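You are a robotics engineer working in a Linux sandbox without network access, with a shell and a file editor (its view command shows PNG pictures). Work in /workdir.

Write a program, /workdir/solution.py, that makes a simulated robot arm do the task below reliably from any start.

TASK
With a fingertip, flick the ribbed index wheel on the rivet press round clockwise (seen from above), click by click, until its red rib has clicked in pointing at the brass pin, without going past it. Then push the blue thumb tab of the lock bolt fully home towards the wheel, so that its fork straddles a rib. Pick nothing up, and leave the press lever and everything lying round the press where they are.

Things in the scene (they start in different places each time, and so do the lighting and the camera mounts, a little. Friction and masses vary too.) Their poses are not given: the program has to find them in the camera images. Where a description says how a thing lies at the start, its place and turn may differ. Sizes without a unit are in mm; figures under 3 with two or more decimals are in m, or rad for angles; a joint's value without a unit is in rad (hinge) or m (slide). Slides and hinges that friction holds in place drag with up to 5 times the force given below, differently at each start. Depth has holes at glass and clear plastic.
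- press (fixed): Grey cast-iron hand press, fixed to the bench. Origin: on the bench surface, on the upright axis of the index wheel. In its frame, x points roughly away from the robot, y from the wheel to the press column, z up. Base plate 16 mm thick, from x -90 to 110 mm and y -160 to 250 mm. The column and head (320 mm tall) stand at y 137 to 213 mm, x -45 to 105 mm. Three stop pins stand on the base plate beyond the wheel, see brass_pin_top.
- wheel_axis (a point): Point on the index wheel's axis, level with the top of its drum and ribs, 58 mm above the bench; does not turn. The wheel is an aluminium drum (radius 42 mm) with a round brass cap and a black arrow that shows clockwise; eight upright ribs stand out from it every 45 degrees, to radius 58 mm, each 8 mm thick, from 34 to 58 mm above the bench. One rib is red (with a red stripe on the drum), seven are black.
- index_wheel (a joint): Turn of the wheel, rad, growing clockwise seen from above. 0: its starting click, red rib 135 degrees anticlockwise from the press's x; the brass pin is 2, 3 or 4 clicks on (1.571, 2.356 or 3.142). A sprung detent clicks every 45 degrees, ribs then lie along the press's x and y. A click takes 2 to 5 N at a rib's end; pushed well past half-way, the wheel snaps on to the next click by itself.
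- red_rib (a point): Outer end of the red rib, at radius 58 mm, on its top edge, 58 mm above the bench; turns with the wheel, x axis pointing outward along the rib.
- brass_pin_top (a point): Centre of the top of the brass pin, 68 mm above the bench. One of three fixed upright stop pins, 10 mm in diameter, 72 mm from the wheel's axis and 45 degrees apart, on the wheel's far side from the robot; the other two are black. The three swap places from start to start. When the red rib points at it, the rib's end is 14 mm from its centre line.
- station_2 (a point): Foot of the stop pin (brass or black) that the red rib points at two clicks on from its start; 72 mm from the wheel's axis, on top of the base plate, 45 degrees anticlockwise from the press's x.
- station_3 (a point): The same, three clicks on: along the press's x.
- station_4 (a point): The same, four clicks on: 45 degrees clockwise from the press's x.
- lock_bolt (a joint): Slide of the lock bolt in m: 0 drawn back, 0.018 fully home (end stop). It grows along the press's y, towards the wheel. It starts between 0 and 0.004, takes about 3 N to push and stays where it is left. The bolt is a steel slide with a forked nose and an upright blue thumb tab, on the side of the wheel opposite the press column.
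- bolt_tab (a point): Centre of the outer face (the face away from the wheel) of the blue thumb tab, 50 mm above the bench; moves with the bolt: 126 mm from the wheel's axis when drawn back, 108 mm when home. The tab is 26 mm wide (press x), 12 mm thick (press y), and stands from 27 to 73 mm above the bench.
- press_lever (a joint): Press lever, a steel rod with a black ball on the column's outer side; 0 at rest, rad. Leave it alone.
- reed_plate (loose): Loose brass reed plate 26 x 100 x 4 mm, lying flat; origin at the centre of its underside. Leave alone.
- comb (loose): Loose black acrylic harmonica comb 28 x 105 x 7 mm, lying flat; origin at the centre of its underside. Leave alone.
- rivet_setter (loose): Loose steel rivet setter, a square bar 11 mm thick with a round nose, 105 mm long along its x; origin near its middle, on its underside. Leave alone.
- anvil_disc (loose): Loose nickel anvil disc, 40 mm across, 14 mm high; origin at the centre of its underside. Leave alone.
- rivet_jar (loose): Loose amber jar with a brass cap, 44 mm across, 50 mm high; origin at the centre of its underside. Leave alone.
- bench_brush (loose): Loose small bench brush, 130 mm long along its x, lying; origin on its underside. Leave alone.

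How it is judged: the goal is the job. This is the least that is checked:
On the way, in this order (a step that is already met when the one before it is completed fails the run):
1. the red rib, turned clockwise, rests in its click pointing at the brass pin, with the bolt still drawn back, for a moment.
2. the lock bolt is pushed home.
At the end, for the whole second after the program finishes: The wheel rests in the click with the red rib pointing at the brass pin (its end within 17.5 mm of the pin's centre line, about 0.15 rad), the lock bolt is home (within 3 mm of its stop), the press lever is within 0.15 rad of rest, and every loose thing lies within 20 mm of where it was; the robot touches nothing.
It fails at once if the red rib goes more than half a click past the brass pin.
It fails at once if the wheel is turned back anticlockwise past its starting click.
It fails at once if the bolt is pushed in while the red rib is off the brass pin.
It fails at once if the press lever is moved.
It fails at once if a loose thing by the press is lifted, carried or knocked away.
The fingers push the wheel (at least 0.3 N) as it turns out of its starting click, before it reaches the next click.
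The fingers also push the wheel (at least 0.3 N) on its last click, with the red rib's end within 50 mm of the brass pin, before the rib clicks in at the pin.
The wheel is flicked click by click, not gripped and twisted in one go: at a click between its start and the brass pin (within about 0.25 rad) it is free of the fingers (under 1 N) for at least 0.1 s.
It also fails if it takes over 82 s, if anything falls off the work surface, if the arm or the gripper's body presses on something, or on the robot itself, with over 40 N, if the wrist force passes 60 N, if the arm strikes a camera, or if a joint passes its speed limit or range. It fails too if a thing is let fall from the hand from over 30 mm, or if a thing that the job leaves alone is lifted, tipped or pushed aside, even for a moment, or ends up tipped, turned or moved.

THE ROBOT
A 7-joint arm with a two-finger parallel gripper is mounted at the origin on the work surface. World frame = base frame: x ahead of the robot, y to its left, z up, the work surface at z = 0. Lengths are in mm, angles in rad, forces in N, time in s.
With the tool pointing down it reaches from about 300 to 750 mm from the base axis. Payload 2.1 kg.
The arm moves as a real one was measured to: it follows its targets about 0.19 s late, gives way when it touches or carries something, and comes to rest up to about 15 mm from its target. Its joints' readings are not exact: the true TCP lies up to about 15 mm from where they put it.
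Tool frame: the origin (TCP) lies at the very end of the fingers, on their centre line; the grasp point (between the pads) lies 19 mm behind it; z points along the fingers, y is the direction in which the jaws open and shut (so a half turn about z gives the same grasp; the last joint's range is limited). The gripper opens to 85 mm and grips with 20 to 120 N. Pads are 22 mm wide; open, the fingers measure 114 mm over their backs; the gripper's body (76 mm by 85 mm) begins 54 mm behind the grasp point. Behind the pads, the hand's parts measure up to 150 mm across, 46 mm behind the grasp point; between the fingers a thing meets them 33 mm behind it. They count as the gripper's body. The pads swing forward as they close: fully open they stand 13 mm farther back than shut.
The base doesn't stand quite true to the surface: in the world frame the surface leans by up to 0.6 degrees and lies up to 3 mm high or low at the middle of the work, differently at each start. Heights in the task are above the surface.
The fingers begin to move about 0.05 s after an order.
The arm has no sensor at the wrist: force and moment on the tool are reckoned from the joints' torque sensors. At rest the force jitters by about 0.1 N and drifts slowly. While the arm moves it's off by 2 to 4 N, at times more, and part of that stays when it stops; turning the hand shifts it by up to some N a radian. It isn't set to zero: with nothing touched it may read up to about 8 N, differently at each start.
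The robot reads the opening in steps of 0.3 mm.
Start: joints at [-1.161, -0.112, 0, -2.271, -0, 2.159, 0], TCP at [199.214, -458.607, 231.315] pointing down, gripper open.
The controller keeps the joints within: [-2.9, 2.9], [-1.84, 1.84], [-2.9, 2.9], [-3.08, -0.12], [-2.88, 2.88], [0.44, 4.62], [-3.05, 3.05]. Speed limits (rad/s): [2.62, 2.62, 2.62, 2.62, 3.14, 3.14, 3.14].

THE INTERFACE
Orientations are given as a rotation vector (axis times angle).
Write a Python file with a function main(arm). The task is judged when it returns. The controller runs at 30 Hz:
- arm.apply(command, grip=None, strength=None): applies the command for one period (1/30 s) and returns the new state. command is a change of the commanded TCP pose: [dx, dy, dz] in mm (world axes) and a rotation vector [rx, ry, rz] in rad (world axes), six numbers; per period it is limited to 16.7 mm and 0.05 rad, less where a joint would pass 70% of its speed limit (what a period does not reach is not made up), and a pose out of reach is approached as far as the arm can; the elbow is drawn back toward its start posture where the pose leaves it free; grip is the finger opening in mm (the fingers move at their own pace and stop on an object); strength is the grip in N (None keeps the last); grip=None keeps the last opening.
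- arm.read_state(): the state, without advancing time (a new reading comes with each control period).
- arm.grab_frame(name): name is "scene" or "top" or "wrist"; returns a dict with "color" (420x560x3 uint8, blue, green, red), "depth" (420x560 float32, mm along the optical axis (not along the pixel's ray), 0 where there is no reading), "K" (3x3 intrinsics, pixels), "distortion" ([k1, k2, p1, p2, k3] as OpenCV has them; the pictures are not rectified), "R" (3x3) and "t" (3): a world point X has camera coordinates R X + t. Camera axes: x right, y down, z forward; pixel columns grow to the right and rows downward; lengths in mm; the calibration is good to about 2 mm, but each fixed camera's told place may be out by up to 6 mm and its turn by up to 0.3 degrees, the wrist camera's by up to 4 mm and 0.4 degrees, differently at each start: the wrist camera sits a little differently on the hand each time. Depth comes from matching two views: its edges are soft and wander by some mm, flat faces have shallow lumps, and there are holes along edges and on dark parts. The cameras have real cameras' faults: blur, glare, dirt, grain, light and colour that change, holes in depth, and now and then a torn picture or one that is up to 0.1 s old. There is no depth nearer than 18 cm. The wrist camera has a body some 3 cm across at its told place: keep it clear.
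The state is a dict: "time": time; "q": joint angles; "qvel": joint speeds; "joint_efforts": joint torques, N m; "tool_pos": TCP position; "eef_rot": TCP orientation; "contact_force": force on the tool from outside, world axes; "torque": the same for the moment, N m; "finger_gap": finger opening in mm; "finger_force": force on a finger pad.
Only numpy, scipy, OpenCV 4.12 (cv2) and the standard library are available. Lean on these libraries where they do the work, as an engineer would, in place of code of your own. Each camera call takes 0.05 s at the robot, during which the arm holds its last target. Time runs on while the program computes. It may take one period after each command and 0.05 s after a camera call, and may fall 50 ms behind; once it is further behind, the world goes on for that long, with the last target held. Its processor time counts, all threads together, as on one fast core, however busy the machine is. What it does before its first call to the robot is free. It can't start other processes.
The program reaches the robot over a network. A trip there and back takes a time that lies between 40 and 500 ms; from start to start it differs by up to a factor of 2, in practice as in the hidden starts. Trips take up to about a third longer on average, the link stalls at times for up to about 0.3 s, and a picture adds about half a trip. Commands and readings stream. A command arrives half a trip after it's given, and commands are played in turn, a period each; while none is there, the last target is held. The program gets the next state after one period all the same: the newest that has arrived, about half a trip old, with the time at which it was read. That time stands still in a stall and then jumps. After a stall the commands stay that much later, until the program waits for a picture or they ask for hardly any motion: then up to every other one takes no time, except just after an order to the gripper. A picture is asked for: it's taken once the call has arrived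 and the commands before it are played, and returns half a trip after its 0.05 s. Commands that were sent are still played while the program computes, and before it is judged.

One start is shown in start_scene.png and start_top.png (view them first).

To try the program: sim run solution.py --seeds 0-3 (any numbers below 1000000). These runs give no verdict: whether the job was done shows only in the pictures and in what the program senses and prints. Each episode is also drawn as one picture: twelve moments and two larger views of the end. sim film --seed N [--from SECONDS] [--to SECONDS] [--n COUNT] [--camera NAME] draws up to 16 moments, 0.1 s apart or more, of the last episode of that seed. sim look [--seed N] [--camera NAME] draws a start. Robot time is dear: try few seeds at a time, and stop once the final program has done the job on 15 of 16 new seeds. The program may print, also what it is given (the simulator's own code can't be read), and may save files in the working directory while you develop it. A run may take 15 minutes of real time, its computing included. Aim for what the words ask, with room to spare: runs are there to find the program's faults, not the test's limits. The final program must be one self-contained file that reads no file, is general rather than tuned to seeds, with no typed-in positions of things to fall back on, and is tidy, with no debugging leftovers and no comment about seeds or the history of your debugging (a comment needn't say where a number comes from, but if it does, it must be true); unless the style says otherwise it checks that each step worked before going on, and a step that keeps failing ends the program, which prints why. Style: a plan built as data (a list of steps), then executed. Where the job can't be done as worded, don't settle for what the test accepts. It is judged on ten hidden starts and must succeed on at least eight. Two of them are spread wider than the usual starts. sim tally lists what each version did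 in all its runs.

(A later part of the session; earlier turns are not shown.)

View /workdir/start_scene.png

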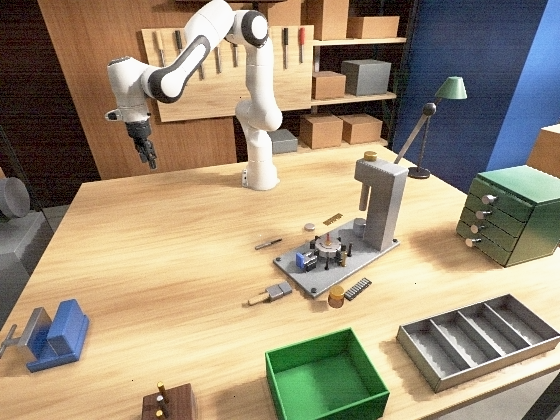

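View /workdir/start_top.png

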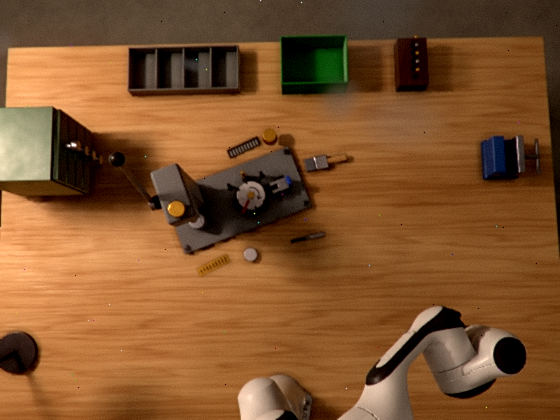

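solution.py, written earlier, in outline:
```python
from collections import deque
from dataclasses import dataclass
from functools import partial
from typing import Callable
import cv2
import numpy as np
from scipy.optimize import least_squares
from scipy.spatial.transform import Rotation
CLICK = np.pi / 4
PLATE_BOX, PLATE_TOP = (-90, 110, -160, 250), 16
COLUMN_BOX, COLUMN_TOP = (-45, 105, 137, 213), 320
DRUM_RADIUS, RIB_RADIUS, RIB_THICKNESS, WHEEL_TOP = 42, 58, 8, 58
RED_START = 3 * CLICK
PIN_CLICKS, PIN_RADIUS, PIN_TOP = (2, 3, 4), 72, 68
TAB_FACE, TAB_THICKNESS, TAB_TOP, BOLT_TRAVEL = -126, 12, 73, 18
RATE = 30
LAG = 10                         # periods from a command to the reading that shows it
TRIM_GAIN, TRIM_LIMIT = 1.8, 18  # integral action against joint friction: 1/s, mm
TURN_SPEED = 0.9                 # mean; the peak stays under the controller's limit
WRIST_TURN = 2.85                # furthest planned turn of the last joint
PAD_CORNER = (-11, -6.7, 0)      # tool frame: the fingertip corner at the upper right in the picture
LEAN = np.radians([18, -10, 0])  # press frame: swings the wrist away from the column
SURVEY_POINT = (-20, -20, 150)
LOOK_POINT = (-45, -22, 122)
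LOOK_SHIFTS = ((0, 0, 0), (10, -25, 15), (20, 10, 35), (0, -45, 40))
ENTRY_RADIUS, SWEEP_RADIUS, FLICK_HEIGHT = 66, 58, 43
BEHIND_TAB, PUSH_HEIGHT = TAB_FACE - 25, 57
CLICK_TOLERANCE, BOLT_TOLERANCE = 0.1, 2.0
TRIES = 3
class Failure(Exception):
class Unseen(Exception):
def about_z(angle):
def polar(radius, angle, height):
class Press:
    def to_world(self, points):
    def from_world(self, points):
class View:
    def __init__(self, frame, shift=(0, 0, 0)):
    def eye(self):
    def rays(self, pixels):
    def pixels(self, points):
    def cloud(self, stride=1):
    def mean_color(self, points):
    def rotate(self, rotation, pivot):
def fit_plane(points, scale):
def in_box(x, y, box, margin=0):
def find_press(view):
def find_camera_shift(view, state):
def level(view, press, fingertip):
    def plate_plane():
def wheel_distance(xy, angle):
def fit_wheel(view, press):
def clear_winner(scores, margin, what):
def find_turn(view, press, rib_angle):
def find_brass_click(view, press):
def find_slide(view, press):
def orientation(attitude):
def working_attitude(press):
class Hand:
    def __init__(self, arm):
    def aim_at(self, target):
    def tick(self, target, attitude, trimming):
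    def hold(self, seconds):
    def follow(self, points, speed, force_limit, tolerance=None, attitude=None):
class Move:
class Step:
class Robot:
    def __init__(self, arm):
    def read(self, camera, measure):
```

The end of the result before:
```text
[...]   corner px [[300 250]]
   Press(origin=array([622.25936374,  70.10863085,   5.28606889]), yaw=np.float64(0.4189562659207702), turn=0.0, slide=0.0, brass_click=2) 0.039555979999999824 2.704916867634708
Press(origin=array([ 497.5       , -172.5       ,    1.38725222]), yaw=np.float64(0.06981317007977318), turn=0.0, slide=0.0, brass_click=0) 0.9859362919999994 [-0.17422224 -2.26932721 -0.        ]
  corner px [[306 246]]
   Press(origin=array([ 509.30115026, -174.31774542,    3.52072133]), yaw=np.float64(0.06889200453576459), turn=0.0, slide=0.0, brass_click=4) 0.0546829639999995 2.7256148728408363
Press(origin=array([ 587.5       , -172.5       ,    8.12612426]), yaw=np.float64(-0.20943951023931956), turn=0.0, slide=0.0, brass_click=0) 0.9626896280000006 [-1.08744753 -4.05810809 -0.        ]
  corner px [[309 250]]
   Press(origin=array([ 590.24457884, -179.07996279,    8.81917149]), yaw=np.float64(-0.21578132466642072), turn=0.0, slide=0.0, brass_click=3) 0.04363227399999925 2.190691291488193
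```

```bash
cd /workdir; cat > dev.sh <<'E'
(cat solution.py tail.py; echo "VERB=$2;SNAP=$3") > dev.py; sim run dev.py --seeds $1
E
sh dev.sh 2-3 1 1
```

```text
seed 2: ran (34.64 s, 0.43 s of it while the program computed)
  peaks (forces smoothed over 0.04 s; joint_speed as a share of its limit): {'wrist_N': 27.37, 'joint_speed': 0.34}
  printed:
       red rib [ -4. 155.  -8.  -5.  -6.  -8.  -5.  -8.]
       brass pin [ 10. 172.  11.]
      t 6.0-8.6 ok True at [-60.4 -25.1  73.3] want [-61.  -25.3  72. ] F [ 0.7  0.1 -2. ]
      t 8.6-9.6 ok True at [-62.4 -25.7  44.2] want [-61.  -25.3  43. ] F [-0.2 -0.9  0.9]
      t 9.6-11.5 ok False at [-59.5 -13.   44.5] want [-53.6  22.2  43. ] F [ -3.6 -20.4   7.5]
       red rib [ -3. 152.  -8.  -7.  -6.  -7.  -7.  -4.]
      t 13.1-15.4 ok True at [-61.8 -26.3  72.2] want [-60.9 -25.5  72. ] F [2.3 0.9 1.8]
      t 15.4-16.4 ok True at [-60.3 -24.5  44.7] want [-60.9 -25.5  43. ] F [0.  0.3 2.3]
      t 16.4-18.2 ok False at [-58.7 -14.   44. ] want [-53.6  22.2  43. ] F [ -2.7 -21.6   6.1]
       red rib [ -3.  -3. 157.  -7.  -5.  -5.  -5.  -6.]
    flick the wheel to click 1: done; wheel at 1.00 of 3 clicks
      t 19.9-22.3 ok True at [-62.  -26.3  72.3] want [-60.9 -25.5  72. ] F [0.8 0.2 1.9]
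      t 22.3-23.3 ok True at [-60.2 -24.8  44.7] want [-60.9 -25.5  43. ] F [ 0.7 -0.1  1.7]
      t 23.3-25.0 ok False at [-57.8 -14.   44.3] want [-53.6  22.2  43. ] F [ -2.  -21.1   7.1]
       red rib [ -6.  -0.  -6. 169.  -7.  -6.  -6.  -5.]
    flick the wheel to click 2: done; wheel at 1.99 of 3 clicks
      t 26.8-29.2 ok True at [-62.  -26.3  72.1] want [-60.9 -25.5  72. ] F [0.7 1.9 3.4]
      t 29.2-30.3 ok True at [-60.1 -24.9  43.9] want [-60.9 -25.5  43. ] F [-0.  -0.7  0.8]
      t 30.3-32.3 ok False at [-58.2 -14.   43.4] want [-53.6  22.2  43. ] F [ -3.9 -22.1   5.1]
    Stopped: the arm met something on a free move
    r469_-179 rel -29.2 z 4.5 shift [-0.6 -4.5 -0. ] q7max 2.56
seed 3: ran (18.43 s, 0.49 s of it while the program computed)
  peaks (forces smoothed over 0.04 s; joint_speed as a share of its limit): {'wrist_N': 28.12, 'joint_speed': 0.48}
  printed:
       red rib [  5. 142.   1.   6.   4.   5.   4.   4.]
       brass pin [  1.   7. 125.]
      t 4.9-8.6 ok True at [-59.2 -28.3  72.7] want [-61.  -25.3  72. ] F [-0.2 -0.7 -2.8]
      t 8.6-11.4 ok True at [-57.9 -26.8  42.2] want [-61.  -25.3  43. ] F [1.  0.1 3.3]
      t 11.4-15.5 ok True at [-55.   -9.4  41.4] want [-53.6  22.2  43. ] F [  1.9 -20.2  -7.9]
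    Stopped: the arm met something on a free move
    r507_-177 rel 23.2 z 2.9 shift [-0.2 -2.3 -0. ] q7max 2.29
seed 2 drawn, picture: /workdir/pics/film_10_2.png
seed 3 drawn, picture: /workdir/pics/film_10_3.png
2 run
```

```bash
cd /workdir; cat > show.py <<'E'
import sys,pickle,cv2,numpy as np
d=pickle.load(open(f'data/{sys.argv[1]}.pk','rb'))
im=[f['color'].copy() for n,f,*_ in d['fr'] if n=='wrist'][1:]
if len(sys.argv)>3: im=[im[int(i)] for i in sys.argv[3].split(',')]
im=im[:12]
while len(im)%3: im.append(im[0]*0)
cv2.imwrite(sys.argv[2],np.vstack([np.hstack(im[i:i+3]) for i in range(0,len(im),3)]))
E
python3 show.py r469_-179 m.png; python3 show.py r507_-177 m2.png
cat > tr.py <<'E'
import sys,pickle,numpy as np
from solution import about_z
d=pickle.load(open(f'data/{sys.argv[1]}.pk','rb'))
for k in map(int,sys.argv[2].split(',')):
    a,b,o,yaw,sp,ok=d['ev'][k];R=about_z(yaw);print('move',k,sp,ok)
    f0=d['log'][a-1][1]['contact_force']
    for c,s,t,tr in d['log'][a:b:int(sys.argv[3])]: print(f"{s['time']:.2f}",((t-o)@R).round(1),(tr@R).round(1),((s['tool_pos']-o)@R).round(1),((s['contact_force']-f0)@R).round(1),s['finger_gap'])
E
python3 tr.py r469_-179 4,5,9,10 3;python3 tr.py r507_-177 2,3,4,5,6 4
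```

View /workdir/m.png

View /workdir/m2.png

```text
move 4 28 False
9.94 [-61.  -25.3  43. ] [ 0.8  0.2 -2.6] [-62.8 -26.   41.5] [0.1 0.2 0.4] 0.0
10.03 [-60.9 -24.9  43. ] [ 1.1  0.3 -2.3] [-62.8 -26.   41.5] [0.1 0.3 0.4] 0.0
10.14 [-60.5 -23.7  43. ] [ 1.5  0.5 -2. ] [-62.7 -26.   41.6] [0.1 0.3 0.3] 0.0
10.24 [-60.  -21.9  43. ] [ 1.8  0.6 -1.7] [-62.8 -25.9  41.5] [0.2 0.2 0.3] 0.0
10.34 [-59.3 -19.3  43. ] [ 2.1  0.7 -1.5] [-62.9 -25.6  41.5] [0.1 0.  0.1] 0.0
10.45 [-58.2 -16.3  43. ] [ 2.5  0.9 -1.2] [-62.9 -24.6  41.8] [ 0.2 -0.4 -0.7] 0.0
10.55 [-56.8 -12.9  43. ] [ 2.9  1.  -1. ] [-62.2 -22.7  42.7] [-0.2 -1.1 -1.3] 0.0
10.65 [-57.3  -8.9  43. ] [ 3.3  1.2 -1. ] [-60.8 -20.   43.8] [-0.4 -0.8 -1.7] 0.0
10.74 [-57.8  -4.6  43. ] [ 3.5  1.3 -1.2] [-59.2 -16.9  44.6] [-1.2 -1.5 -1.8] -0.0
10.84 [-57.9  -0.2  43. ] [ 3.8  1.5 -1.5] [-59.2 -15.9  44.2] [-2.8 -6.1  2.7] -0.0
10.93 [-57.8   4.2  43. ] [ 4.2  2.2 -1.7] [-59.3 -15.5  44.2] [-1.6 -7.6  2.4] -0.0
11.04 [-57.4   8.3  43. ] [ 4.6  3.7 -1.9] [-59.3 -15.   44.2] [-1.9 -9.9  3.4] -0.0
11.14 [-56.7  12.1  43. ] [ 4.9  5.8 -2.1] [-59.4 -14.6  44.3] [ -1.8 -11.8   3.6] -0.0
11.24 [-55.9  15.4  43. ] [ 5.1  8.6 -2.4] [-59.4 -14.1  44.3] [ -2.4 -14.3   4.9] -0.0
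11.34 [-55.1  18.1  43. ] [ 5.4 12.1 -2.6] [-59.5 -13.7  44.3] [ -2.8 -16.7   6. ] -0.0
11.43 [-54.3  20.2  43. ] [ 5.9 16.3 -2.8] [-59.5 -13.3  44.4] [ -3.6 -19.1   7. ] -0.0
move 5 60 True
11.72 [-59.5 -13.   44.5] [0. 0. 0.] [-59.6 -12.2  44.6] [-1.3 -4.7  2.2] -0.0
11.83 [-61.4 -12.4  46.4] [0. 0. 0.] [-59.6 -12.2  44.7] [-1.5 -4.5  2.7] -0.0
11.93 [-65.7 -11.   51.9] [0. 0. 0.] [-59.5 -13.   44.6] [-4.4  1.3  4.1] -0.0
12.03 [-67.3 -11.   61.3] [0. 0. 0.] [-59.9 -15.4  44.7] [ 3.8 15.1 -6.7] -0.0
12.13 [-68.7 -11.   69.7] [0. 0. 0.] [-60.3 -16.3  45. ] [  6.5  18.4 -11.3] -0.0
12.22 [-69.4 -11.   74.1] [0. 0. 0.] [-61.4 -16.5  47.3] [  5.   21.  -10.7] -0.0
move 9 28 False
16.60 [-60.9 -25.5  43. ] [ 1.8  5.7 -2.3] [-60.9 -24.8  41.8] [0.2 0.3 0.3] 0.0
16.70 [-60.8 -25.1  43. ] [ 1.8  5.6 -2. ] [-60.8 -24.8  41.8] [0.1 0.4 0.1] 0.0
16.79 [-60.5 -24.   43. ] [ 1.8  5.4 -1.8] [-60.9 -24.8  41.8] [0.2 0.3 0.1] 0.0
16.79 [-59.9 -22.1  43. ] [ 1.8  5.4 -1.7] [-60.9 -24.8  41.8] [0.2 0.3 0.1] 0.0
17.01 [-59.3 -19.5  43. ] [ 1.8  5.4 -1.6] [-60.9 -24.7  41.9] [ 0.1  0.2 -0.2] 0.0
17.10 [-58.1 -16.5  43. ] [ 1.9  5.3 -1.4] [-60.8 -24.5  41.9] [ 0.1  0.1 -0.4] 0.0
17.19 [-56.7 -13.1  43. ] [ 1.9  5.5 -1.3] [-60.6 -23.9  42.2] [-0.1 -0.3 -0.9] 0.0
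17.31 [-57.2  -9.   43. ] [ 2.   5.8 -1.2] [-59.9 -22.1  43. ] [-0.5 -1.  -1.6] 0.0
17.40 [-57.8  -4.7  43. ] [ 2.1  6.3 -1.2] [-59.  -19.8  43.7] [-0.8 -1.5 -2. ] 0.0
17.50 [-57.9  -0.3  43. ] [ 2.3  6.8 -1.4] [-58.3 -17.3  43.9] [-2.  -5.6  0.6] -0.0
17.61 [-57.8   4.1  43. ] [ 2.6  7.8 -1.6] [-58.3 -17.   43.8] [-2.6 -7.   1.9] -0.0
17.71 [-57.4   8.3  43. ] [ 2.7  9.5 -1.7] [-58.4 -16.5  43.9] [-1.5 -9.3  1.2] -0.0
17.81 [-56.7  12.1  43. ] [ 2.8 11.8 -1.9] [-58.4 -15.9  43.9] [ -2.3 -12.1   2.9] -0.0
17.90 [-55.9  15.4  43. ] [ 2.9 14.9 -2. ] [-58.5 -15.5  43.9] [ -2.3 -14.1   3.2] -0.0
18.00 [-55.1  18.1  43. ] [ 3.1 18.6 -2.2] [-58.6 -14.9  43.9] [ -2.2 -16.7   3.9] -0.0
18.11 [-54.3  20.2  43. ] [ 2.2 21.6 -2.4] [-58.6 -14.4  44. ] [ -2.6 -19.9   5.2] -0.0
move 10 60 True
18.52 [-58.7 -14.   44. ] [0. 0. 0.] [-56.7   4.2  44.6] [ 2.9 17.  -8.1] -0.0
18.61 [-60.6 -13.4  45.9] [0. 0. 0.] [-56.1  23.9  45.2] [ 2.1 20.8 -7.9] -0.0
18.72 [-64.9 -12.   51.5] [0. 0. 0.] [-57.4  36.5  44.8] [ 2.6 22.9 -7.4] 0.0
18.82 [-66.5 -12.   60.9] [0. 0. 0.] [-56.   27.6  43.4] [ 2.3 25.1 -6.8] 0.0
18.91 [-67.9 -12.   69.2] [0. 0. 0.] [-55.4  12.3  42.8] [ 2.5 23.8 -7.9] -0.0
18.97 [-68.6 -12.   73.7] [0. 0. 0.] [-56.6   6.   44.6] [  2.1  24.3 -10.5] -0.0
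move 2 60 True
5.22 [-24.2 -14.4 148.5] [0. 0. 0.] [-27.4 -12.8 146.6] [-0.3  0.1  0. ] 0.0
5.36 [-25.  -14.6 146.8] [ 0.8 -0.4  0.5] [-27.4 -12.7 146.6] [-0.3  0.  -0. ] 0.0
5.47 [-27.4 -15.3 141.9] [ 1.5 -0.8  0.9] [-27.4 -12.7 146.6] [-0.2  0.   0.1] 0.0
5.63 [-31.1 -16.4 134.1] [ 2.3 -1.2  1.4] [-27.5 -13.1 146.6] [ 0.1  0.1 -0.3] 0.0
5.77 [-35.8 -17.8 124.2] [ 2.9 -1.5  1.3] [-27.7 -14.4 146.3] [0.6 0.6 0.1] 0.0
5.89 [-41.2 -19.4 113.1] [ 2.9 -1.6  0.2] [-29.1 -15.8 143.6] [ 1.1  0.6 -0. ] 0.0
6.02 [-46.7 -21.  101.7] [ 2.5 -1.7 -1.9] [-31.8 -17.3 137.2] [1.3 0.5 0.2] 0.0
6.16 [-51.8 -22.5  91.1] [ 1.7 -1.7 -4.5] [-36.5 -19.1 125.9] [1.5 0.4 0.7] 0.0
6.28 [-56.1 -23.8  82.2] [ 1.  -1.7 -6.7] [-41.6 -20.7 113.6] [ 1.8 -0.7  0.9] 0.0
6.42 [-59.2 -24.7  75.8] [ 0.1 -1.7 -8.6] [-47.7 -22.1  99. ] [ 1.4 -0.8  0.6] 0.0
6.55 [-60.8 -25.2  72.4] [-0.5 -1.7 -9.5] [-52.8 -23.   86.8] [ 1.1 -0.4  0.7] 0.0
6.68 [-61.  -25.3  72. ] [-1.  -1.9 -9.8] [-57.3 -23.6  75.9] [ 0.9 -0.3  1.1] 0.0
6.83 [-61.  -25.3  72. ] [-1.1 -2.1 -9. ] [-60.6 -24.   67.9] [ 0.7 -0.6  0.5] 0.0
6.96 [-61.  -25.3  72. ] [-1.  -2.4 -7.7] [-62.  -24.1  64.5] [ 0.5 -0.4  0.4] 0.0
7.09 [-61.  -25.3  72. ] [-0.7 -2.7 -5.8] [-62.2 -24.3  64.2] [ 0.6 -0.7  0.7] 0.0
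7.23 [-61.  -25.3  72. ] [-0.4 -2.9 -4. ] [-62.3 -24.5  64.2] [ 0.7 -0.6  0.6] 0.0
7.32 [-61.  -25.3  72. ] [-0.2 -3.  -2.6] [-62.3 -24.6  64.2] [ 0.6 -0.5  0.4] 0.0
7.50 [-61.  -25.3  72. ] [-0.  -3.1 -1.6] [-62.5 -24.8  64.2] [ 0.6 -0.5  0.4] 0.0
7.62 [-61.  -25.3  72. ] [ 0.3 -3.2  0.3] [-62.5 -25.   64.2] [ 0.6 -0.5  0.1] 0.0
7.77 [-61.  -25.3  72. ] [ 0.7 -3.2  2.1] [-62.4 -25.4  64.8] [ 0.5 -0.3 -0.4] 0.0
7.89 [-61.  -25.3  72. ] [ 1.  -3.1  3.7] [-62.  -25.9  65.9] [ 0.2 -0.3 -1.1] 0.0
8.03 [-61.  -25.3  72. ] [ 1.2 -2.9  5. ] [-61.5 -26.5  67.3] [ 0.1 -0.3 -1.2] 0.0
8.13 [-61.  -25.3  72. ] [ 1.3 -2.6  6. ] [-60.9 -27.   68.7] [-0.3 -0.6 -1.7] 0.0
8.30 [-61.  -25.3  72. ] [ 1.2 -2.1  6.7] [-60.2 -27.7  70.5] [-0.1 -0.6 -2.2] 0.0
8.43 [-61.  -25.3  72. ] [ 1.  -1.5  6.9] [-59.8 -28.1  71.7] [-0.2 -0.8 -2.4] 0.0
8.57 [-61.  -25.3  72. ] [ 0.6 -0.8  6.9] [-59.3 -28.3  72.5] [-0.3 -0.7 -2.8] 0.0
move 3 35 True
8.63 [-61.  -25.3  72. ] [ 0.4 -0.4  6.8] [-59.2 -28.3  72.8] [-0.1  0.1 -0.2] 0.0
8.77 [-61.  -25.3  70.1] [-0.   0.3  6.6] [-58.8 -28.1  73.2] [-0.1  0.   0.1] 0.0
8.89 [-61.  -25.3  64.7] [-0.6  1.   6.3] [-58.6 -27.9  73.4] [-0.1 -0.   0.1] 0.0
9.03 [-61.  -25.3  57.5] [-1.1  1.6  5.9] [-58.5 -27.6  73.3] [-0.1 -0.1  0.1] 0.0
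9.15 [-61.  -25.3  50.2] [-1.7  2.1  5. ] [-58.8 -27.   73. ] [ 0.1 -0.6  0.8] 0.0
9.29 [-61.  -25.3  44.9] [-2.1  2.3  3. ] [-60.8 -24.5  70.7] [ 0.5 -0.9  2.1] 0.0
9.42 [-61.  -25.3  43. ] [-2.   1.9 -0.1] [-62.6 -22.4  66. ] [ 0.6 -0.8  2.4] 0.0
9.57 [-61.  -25.3  43. ] [-1.4  1.2 -3.4] [-64.1 -21.6  57.7] [ 0.9 -0.4  3. ] 0.0
9.68 [-61.  -25.3  43. ] [-0.6  0.3 -5.8] [-64.9 -21.5  51.3] [ 0.8 -0.1  2.6] 0.0
9.83 [-61.  -25.3  43. ] [ 0.4 -0.6 -7.2] [-65.9 -21.6  45.2] [ 0.9 -0.2  2.8] 0.0
9.96 [-61.  -25.3  43. ] [ 1.7 -1.5 -7.4] [-66.5 -21.9  42. ] [ 0.8 -0.1  3.3] 0.0
10.07 [-61.  -25.3  43. ] [ 3.  -2.3 -6.9] [-66.8 -22.2  40.1] [1.  0.2 3. ] 0.0
10.23 [-61.  -25.3  43. ] [ 4.5 -3.  -6.1] [-66.7 -22.5  38.7] [ 0.7 -0.   3. ] 0.0
10.35 [-61.  -25.3  43. ] [ 5.7 -3.6 -5. ] [-65.7 -23.2  38.7] [0.1 0.1 2.5] 0.0
10.50 [-61.  -25.3  43. ] [ 6.7 -3.9 -4.1] [-63.8 -24.6  39.3] [-0.7  0.5  1.9] 0.0
10.63 [-61.  -25.3  43. ] [ 7.2 -4.  -3.2] [-62.1 -25.8  40. ] [-0.9  0.8  1.3] 0.0
10.77 [-61.  -25.3  43. ] [ 7.4 -3.8 -2.6] [-60.6 -26.8  40.8] [-0.6  0.5  0.8] 0.0
10.89 [-61.  -25.3  43. ] [ 7.2 -3.4 -2.1] [-59.4 -27.3  41.5] [-0.7  0.5  0.9] 0.0
11.03 [-61.  -25.3  43. ] [ 6.7 -2.9 -1.8] [-58.6 -27.4  42. ] [-0.7  0.4  0.8] 0.0
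11.08 [-61.  -25.3  43. ] [ 6.3 -2.5 -1.6] [-58.3 -27.4  42.1] [-0.6  0.4  0.8] 0.0
11.28 [-61.  -25.3  43. ] [ 5.7 -2.1 -1.5] [-58.  -27.   42.2] [-0.7  0.   0.7] 0.0
move 4 28 True
11.78 [-61.  -25.3  43. ] [ 5.  -1.8 -1.3] [-57.7 -26.5  42.2] [-0.1 -0.1 -0.2] 0.0
11.92 [-60.8 -24.6  43. ] [ 4.2 -1.5 -1.1] [-57.7 -26.4  42.2] [ 0.  -0.  -0.2] 0.0
12.05 [-60.2 -22.6  43. ] [ 3.4 -1.2 -0.9] [-57.7 -26.4  42.2] [-0.1 -0.1 -0.2] 0.0
12.18 [-59.3 -19.3  43. ] [ 2.6 -0.9 -0.7] [-57.5 -26.2  42.2] [-0.  -0.2 -0.1] 0.0
12.30 [-57.7 -15.2  43. ] [ 1.9 -0.5 -0.5] [-57.1 -25.4  42.3] [ 0.1 -0.6 -0.2] 0.0
12.44 [-57.  -10.3  43. ] [ 1.   0.1 -0.3] [-56.2 -23.3  42.3] [ 0.3 -1.3  0.4] 0.0
12.57 [-57.8  -4.6  43. ] [ 0.3  0.9 -0.1] [-55.7 -20.1  41.7] [ 0.9 -1.1  0.2] 0.0
12.71 [-57.9   1.3  43. ] [-0.2  1.8  0.3] [-55.2 -14.9  40.7] [ 0.9 -1.9  0.2] 0.0
12.83 [-57.6   7.   43. ] [-0.7  2.7  0.9] [-55.1 -12.6  40.1] [ 1.  -4.2  0.5] -0.0
12.97 [-56.7  12.1  43. ] [-1.3  4.8  1.6] [-55.1 -12.1  40.3] [ 1.3 -6.5 -0.6] -0.0
13.12 [-55.6  16.4  43. ] [-2.   8.1  2.2] [-55.1 -11.6  40.4] [ 0.6 -9.  -0.6] -0.0
13.24 [-54.5  19.6  43. ] [-2.6 12.7  2.8] [-55.  -11.2  40.6] [  0.5 -11.5  -1.4] -0.0
13.37 [-53.8  21.5  43. ] [-2.9 18.2  3.4] [-55.  -10.7  40.7] [  0.3 -13.7  -2.4] -0.0
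13.51 [-53.6  22.2  43. ] [-3.5 18.3  3.9] [-55.  -10.1  40.9] [  0.  -16.6  -2.8] -0.0
13.64 [-53.6  22.2  43. ] [-3.9 18.3  4.4] [-54.9  -9.6  41. ] [  0.  -19.1  -3.7] -0.0
13.78 [-53.6  22.2  43. ] [-4.1 18.3  4.9] [-54.9  -9.5  41.2] [  0.4 -19.9  -4.7] -0.0
13.91 [-53.6  22.2  43. ] [-4.3 18.3  5.3] [-55.   -9.5  41.2] [  0.7 -19.8  -5.1] -0.0
14.05 [-53.6  22.2  43. ] [-4.5 18.3  5.7] [-55.   -9.5  41.2] [  0.8 -20.   -5.4] -0.0
14.18 [-53.6  22.2  43. ] [-4.6 18.4  6.2] [-54.9  -9.4  41.3] [  0.6 -20.1  -5.6] -0.0
14.31 [-53.6  22.2  43. ] [-4.8 18.4  6.6] [-54.9  -9.4  41.3] [  1.  -20.1  -6.1] -0.0
14.45 [-53.6  22.2  43. ] [-5.  18.4  7. ] [-55.   -9.4  41.3] [  1.1 -20.2  -6.4] -0.0
14.57 [-53.6  22.2  43. ] [-5.2 18.4  7.4] [-55.   -9.4  41.3] [  1.2 -20.1  -6.6] -0.0
14.72 [-53.6  22.2  43. ] [-5.4 18.4  7.8] [-55.   -9.4  41.3] [  1.3 -20.   -7. ] -0.0
14.82 [-53.6  22.2  43. ] [-5.6 18.4  8.2] [-55.   -9.4  41.4] [  1.5 -20.   -7.2] -0.0
14.93 [-53.6  22.2  43. ] [-5.7 18.4  8.6] [-55.   -9.4  41.4] [  1.6 -20.1  -7.4] -0.0
14.93 [-53.6  22.2  43. ] [-5.7 18.4  8.6] [-55.   -9.4  41.4] [  1.6 -20.1  -7.4] -0.0
15.25 [-53.6  22.2  43. ] [-5.8 18.4  8.8] [-55.   -9.4  41.4] [  1.8 -20.1  -7.8] -0.0
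15.38 [-53.6  22.2  43. ] [-6.  18.4  9.2] [-55.   -9.5  41.4] [  1.9 -20.   -7.9] -0.0
move 5 60 True
15.99 [-53.6  22.2  43. ] [-6.2 18.5  9.5] [-55.   -9.4  41.5] [ 0.4 -0.1 -0.5] -0.0
16.14 [-56.9  23.3  46.3] [-6.2 18.5  9.5] [-55.   -9.4  41.5] [ 0.3 -0.1 -0.4] -0.0
16.27 [-60.9  24.2  56.7] [-6.2 18.5  9.5] [-55.   -9.4  41.5] [ 0.9 -0.  -1. ] -0.0
16.41 [-62.8  24.2  68.2] [-6.2 18.5  9.5] [-55.1  -9.3  41.6] [ 4.3 -1.  -6. ] -0.0
move 6 110 False
16.54 [-63.6  24.2  73. ] [-6.2 18.5  9.5] [-55.2  -9.2  42.2] [-1.6  0.3  2.1] -0.0
16.68 [-61.6  19.3  78.2] [-6.2 18.5  9.5] [-56.3  -8.9  46.6] [-4.6  4.4  4.2] -0.0
16.80 [-56.6   6.8  91.5] [-6.2 18.5  9.5] [-59.6   7.6  57.2] [-7.9 19.  17.8] -0.0
16.93 [-50.6  -8.2 107.3] [-6.2 18.5  9.5] [-59.7  28.8  73. ] [-7.7 22.1 19.2] 0.0
```

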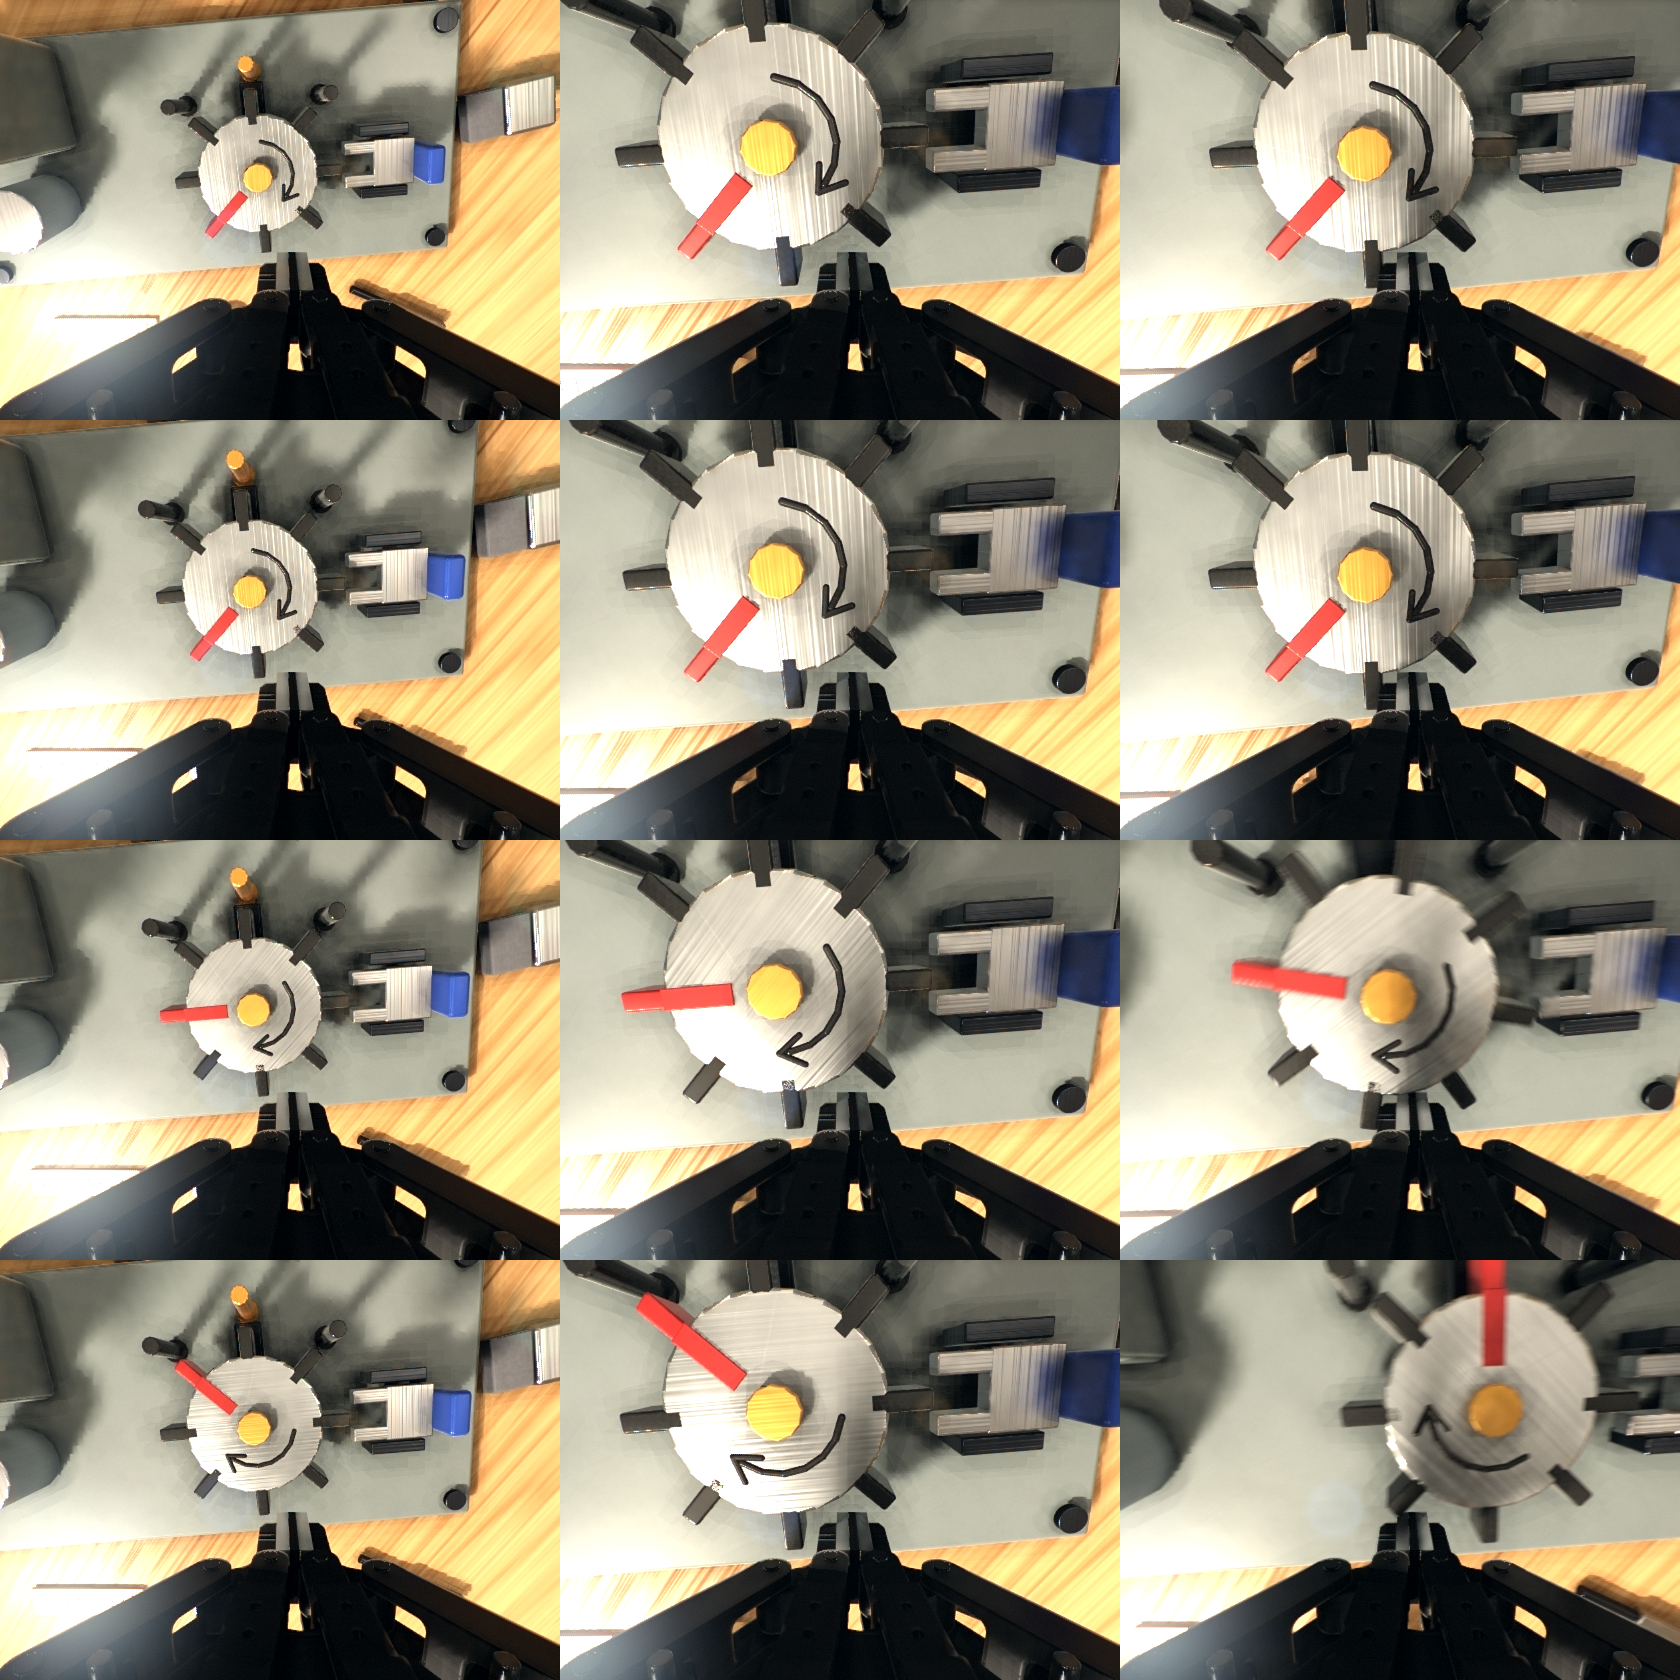

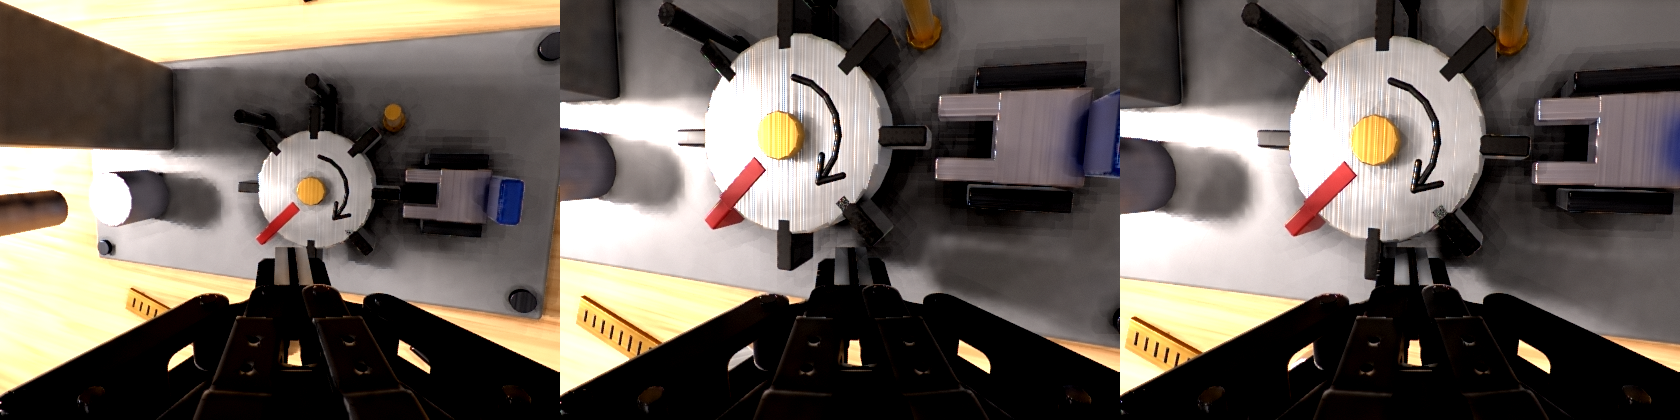

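```bash
cd /workdir; cat > tr2.py <<'E'
import sys,pickle,numpy as np
from solution import *
d=pickle.load(open(f'data/{sys.argv[1]}.pk','rb'))
k=int(sys.argv[2]);a,b,o,yaw,sp,ok=d['ev'][k];R=about_z(yaw)
f0=d['log'][a-1][1];R0=Rotation.from_rotvec(f0['eef_rot'])
for c,s,t,tr in d['log'][a+int(sys.argv[3]):a+int(sys.argv[4])]: print(f"{s['time']:.2f}",((t+tr-o)@R).round(1),((s['tool_pos']-o)@R).round(1),((s['contact_force']-f0['contact_force'])@R).round(1),((s['torque']-f0['torque'])@R).round(2),np.degrees((Rotation.from_rotvec(s['eef_rot'])*R0.inv()).as_rotvec()@R).round(1),s['finger_force'])
E
python3 tr2.py r469_-179 9 24 85; sim film --seed 2 --from 17.4 --to 19.4 --n 12 --camera wrist
```

```text
17.40 [-55.6   1.5  41.8] [-59.  -19.8  43.7] [-0.8 -1.5 -2. ] [-0.13  0.03  0.03] [ 0.2 -0.2  0.4] 0.0
17.44 [-55.7   3.2  41.7] [-58.5 -18.6  44. ] [-0.7 -1.6 -2.5] [-0.16  0.03  0.03] [ 0.2 -0.3  0.4] 0.0
17.48 [-55.7   4.9  41.6] [-58.1 -17.6  44.2] [-2.6 -4.2 -2.6] [-1.07  0.73  0.06] [ 0.2 -0.3  0.5] 1.8885041819885373
17.50 [-55.6   6.5  41.6] [-58.3 -17.3  43.9] [-2.  -5.6  0.6] [-1.37  0.49  0.05] [ 0.2 -0.3  0.5] 2.5325673463521525
17.53 [-55.5   8.3  41.5] [-58.3 -17.2  43.7] [-1.9 -6.1  2. ] [-1.45  0.46  0.05] [ 0.2 -0.3  0.5] 2.6603583293035626
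17.55 [-55.4  10.1  41.5] [-58.2 -17.1  43.8] [-2.9 -6.4  1.9] [-1.47  0.79  0.06] [ 0.2 -0.3  0.4] 2.7168432518374175
17.61 [-55.2  11.9  41.4] [-58.3 -17.   43.8] [-2.6 -7.   1.9] [-1.63  0.69  0.05] [ 0.2 -0.3  0.4] 2.982564613921568
17.64 [-55.   13.8  41.4] [-58.3 -16.8  43.8] [-2.2 -7.8  1.5] [-1.84  0.58  0.05] [ 0.2 -0.3  0.4] 3.348842679988593
17.68 [-54.9  15.8  41.3] [-58.4 -16.6  43.9] [-1.9 -8.5  1.1] [-2.04  0.52  0.05] [ 0.2 -0.3  0.3] 3.7225019984180108
17.71 [-54.6  17.7  41.3] [-58.4 -16.5  43.9] [-1.5 -9.3  1.2] [-2.23  0.47  0.04] [ 0.2 -0.3  0.2] 4.063912489218637
17.73 [-54.4  19.8  41.2] [-58.4 -16.3  43.9] [-1.9 -9.9  1.7] [-2.39  0.52  0.05] [ 0.2 -0.3  0.2] 4.3761245120549574
17.77 [-54.1  21.8  41.2] [-58.4 -16.1  43.9] [ -2.4 -10.7   2.4] [-2.63  0.65  0.07] [ 0.2 -0.3  0.1] 4.884972382569686
17.81 [-53.9  23.9  41.1] [-58.4 -15.9  43.9] [ -2.3 -12.1   2.9] [-2.92  0.58  0.07] [ 0.2 -0.3  0.1] 5.444705929839984
17.84 [-53.6  26.   41.1] [-58.5 -15.7  43.9] [ -2.  -12.8   2.6] [-3.11  0.53  0.06] [ 0.2 -0.3 -0. ] 5.784822392743081
17.88 [-53.3  28.1  41. ] [-58.5 -15.6  43.9] [ -2.  -13.5   2.8] [-3.29  0.54  0.07] [ 0.2 -0.2 -0.1] 6.115870844805613
17.90 [-53.   30.2  41. ] [-58.5 -15.5  43.9] [ -2.3 -14.1   3.2] [-3.43  0.59  0.07] [ 0.1 -0.2 -0.1] 6.4155739126726985
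17.93 [-52.6  32.4  40.9] [-58.5 -15.3  43.9] [ -2.3 -14.8   3.4] [-3.62  0.6   0.07] [ 0.1 -0.1 -0.2] 6.757737372536212
17.97 [-52.4  34.6  40.9] [-58.5 -15.1  43.9] [ -2.  -15.8   3.6] [-3.92  0.59  0.07] [ 0.1 -0.1 -0.3] 7.353797787800431
18.00 [-52.   36.7  40.8] [-58.6 -14.9  43.9] [ -2.2 -16.7   3.9] [-4.17  0.63  0.08] [ 0.   0.  -0.4] 7.822924732463434
18.02 [-51.7  38.9  40.7] [-58.6 -14.8  43.9] [ -2.2 -17.5   4.3] [-4.34  0.67  0.08] [-0.   0.1 -0.4] 8.174677037168294
18.07 [-51.7  40.6  40.7] [-58.6 -14.6  43.9] [ -2.3 -18.7   4.9] [-4.64  0.69  0.1 ] [-0.1  0.2 -0.5] 8.775722065474838
18.11 [-52.1  41.8  40.6] [-58.6 -14.4  44. ] [ -2.6 -19.9   5.2] [-4.95  0.72  0.12] [-0.2  0.4 -0.6] 9.397862618789077
18.13 [-52.7  42.9  40.6] [-58.7 -14.2  44. ] [ -2.7 -20.5   5.5] [-5.15  0.76  0.14] [-0.3  0.4 -0.6] 9.772830661386251
18.18 [-53.2  44.   40.5] [-58.7 -14.   44. ] [ -2.7 -21.6   6.1] [-5.47  0.8   0.15] [-0.4  0.6 -0.7] 10.393729187780991
18.52 [-58.7 -14.   44. ] [-56.7   4.2  44.6] [ 0.2 -4.6 -2. ] [-0.71 -0.26  0.04] [-0.6  0.6 -0.6] 0.8433767079259269
18.55 [-58.9 -14.   44.2] [-56.1  11.5  44.9] [-0.3 -2.6 -2.3] [-0.29 -0.07  0.03] [-0.4  0.4 -0.3] 0.2771513708103157
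18.58 [-59.5 -13.7  44.9] [-56.   18.8  45.1] [-0.9 -1.2 -1.8] [-0.02 -0.04  0.05] [-0.3  0.2 -0.1] 0.0
18.61 [-60.6 -13.4  45.9] [-56.1  23.9  45.2] [-0.7 -0.8 -1.8] [ 0.02 -0.01  0.03] [-0.2  0.1  0.1] 0.0
18.65 [-62.  -12.9  47.3] [-56.7  31.   45.2] [ 0.1 -0.6 -1.6] [ 0.1   0.06 -0.06] [-0.   0.   0.3] 0.0
18.68 [-63.7 -12.3  49.1] [-57.   34.2  45.1] [ 0.6  0.8 -1.1] [ 0.27  0.05 -0.09] [ 0.  -0.   0.4] 0.0
18.72 [-64.9 -12.   51.5] [-57.4  36.5  44.8] [-0.1  1.3 -1.3] [ 0.29  0.08 -0.07] [ 0.1 -0.   0.6] 0.0
18.75 [-65.4 -12.   54.5] [-57.3  35.4  44.5] [-1.1  1.7 -1. ] [ 0.21  0.1  -0.03] [0.  0.  0.5] 0.0
18.78 [-66.  -12.   57.7] [-56.5  32.2  44. ] [-4.8  6.9  0.7] [1.42 1.25 0.06] [-0.   0.1  0.3] 2.792546200871584
18.82 [-66.5 -12.   60.9] [-56.   27.6  43.4] [-0.5  3.5 -0.7] [ 0.05 -0.03  0.06] [-0.1  0.2  0.2] 0.0
18.85 [-67.  -12.   63.9] [-55.4  21.3  42.8] [ 0.3  2.8 -1.3] [-0.04 -0.05  0.05] [-0.2  0.3  0. ] 0.0
18.88 [-67.5 -12.   66.8] [-55.3  14.6  42.4] [-5.2 15.9 -1.3] [ 4.58  1.6  -0.15] [-0.2  0.4 -0.2] 10.396553110331297
18.91 [-67.9 -12.   69.2] [-55.4  12.3  42.8] [-0.2  2.2 -1.7] [-0.17 -0.12  0.08] [-0.   0.3 -0.3] 0.00013275328846873435
18.94 [-68.2 -12.   71.3] [-56.2   8.5  43.6] [ 1.   5.4 -5.3] [ 1.06 -0.38  0.07] [ 0.   0.3 -0.4] 2.156752310693264
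18.97 [-68.5 -12.   72.8] [-56.6   6.   44.6] [-0.7  2.7 -4.4] [ 0.21 -0.06  0.09] [ 0.   0.2 -0.4] 0.9342495817691088
18.97 [-68.6 -12.   73.7] [-56.6   6.   44.6] [-0.7  2.7 -4.4] [ 0.21 -0.06  0.09] [ 0.   0.2 -0.4] 0.9342495817691088
18.97 [-68.7 -12.   74. ] [-56.6   6.   44.6] [-0.7  2.7 -4.4] [ 0.21 -0.06  0.09] [ 0.   0.2 -0.4] 0.9342495817691088
18.97 [-68.4 -12.2  74.6] [-56.6   6.   44.6] [-0.7  2.7 -4.4] [ 0.21 -0.06  0.09] [ 0.   0.2 -0.4] 0.9342495817691088
18.97 [-67.5 -12.5  76.4] [-56.6   6.   44.6] [-0.7  2.7 -4.4] [ 0.21 -0.06  0.09] [ 0.   0.2 -0.4] 0.9342495817691088
19.15 [-66.1 -13.1  79.2] [-58.9  -4.2  57.6] [-0.9 -0.2 -3. ] [-0.32  0.02  0.07] [ 0.5 -0.5 -0.8] 0.0005212052434444558
19.18 [-64.2 -13.9  83. ] [-59.2  -4.6  59.6] [-1.3 -0.4 -3.4] [-0.34  0.03  0.09] [ 0.5 -0.6 -0.8] 0.0
19.22 [-62.  -14.9  87.6] [-59.9  -5.   62.7] [-0.9 -0.1 -2.8] [-0.25  0.08  0.05] [ 0.6 -0.7 -0.8] 0.0
19.24 [-59.5 -15.9  92.7] [-60.2  -5.2  64.3] [-0.7 -0.1 -2.6] [-0.29  0.07  0.04] [ 0.6 -0.8 -0.8] 0.0
19.27 [-56.8 -17.   98. ] [-60.5  -5.4  66.1] [-0.7 -0.2 -2.7] [-0.26  0.07  0.04] [ 0.7 -0.9 -0.8] 0.0
19.30 [-54.2 -18.1 103.3] [-60.8  -5.6  67.2] [-0.7  0.2 -2.6] [-0.26  0.07  0.05] [ 0.7 -1.  -0.8] 0.0
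19.35 [-51.7 -19.2 108.4] [-61.3  -5.9  68.9] [-0.3  0.1 -2.7] [-0.26  0.09  0.02] [ 0.8 -1.  -0.8] 0.0
19.38 [-49.5 -20.1 113. ] [-61.6  -6.1  69.7] [-0.1  0.1 -3.1] [-0.29  0.09  0.  ] [ 0.8 -1.1 -0.8] 0.0
19.41 [-47.6 -20.9 116.8] [-61.7  -6.3  70.2] [-0.3 -0.1 -3.3] [-0.28  0.1   0.  ] [ 0.8 -1.1 -0.8] 0.0
19.45 [-46.2 -21.5 119.6] [-61.9  -6.5  71. ] [ 0.   0.8 -3.4] [-0.27  0.08  0.  ] [ 0.8 -1.  -0.8] 0.0
19.48 [-45.3 -21.9 121.4] [-62.   -6.7  71.7] [-0.3  0.8 -3.8] [-0.29  0.09  0.01] [ 0.7 -1.  -0.8] 0.0
19.50 [-45. -22. 122.] [-62.1  -7.1  72.4] [-0.5  0.8 -3.9] [-0.28  0.1   0.03] [ 0.7 -1.  -0.7] 0.0
19.55 [-45. -22. 122.] [-61.8  -8.3  74.7] [-1.4  0.3 -4.3] [-0.27  0.11  0.06] [ 0.6 -0.9 -0.7] 0.0
19.57 [-45. -22. 122.] [-61.3  -9.   76.4] [-2.   0.2 -4.2] [-0.25  0.1   0.09] [ 0.6 -0.8 -0.7] 0.0
19.61 [-45. -22. 122.] [-60.3 -10.1  79.2] [-2.2 -0.2 -3.7] [-0.21  0.08  0.1 ] [ 0.5 -0.7 -0.7] 0.0
19.64 [-45. -22. 122.] [-58.6 -11.3  82.8] [-2.3 -0.4 -3.9] [-0.23  0.05  0.13] [ 0.5 -0.7 -0.7] 0.0
19.68 [-45. -22. 122.] [-55.9 -12.8  88.2] [-1.5 -0.6 -3.7] [-0.25  0.06  0.08] [ 0.4 -0.6 -0.8] 0.0
19.72 [-45. -22. 122.] [-53.4 -13.9  93. ] [-0.9 -0.7 -3.2] [-0.22  0.06  0.05] [ 0.4 -0.6 -0.8] 0.0
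picture: /workdir/pics/part_0_2.png
```

View /workdir/pics/part_0_2.png

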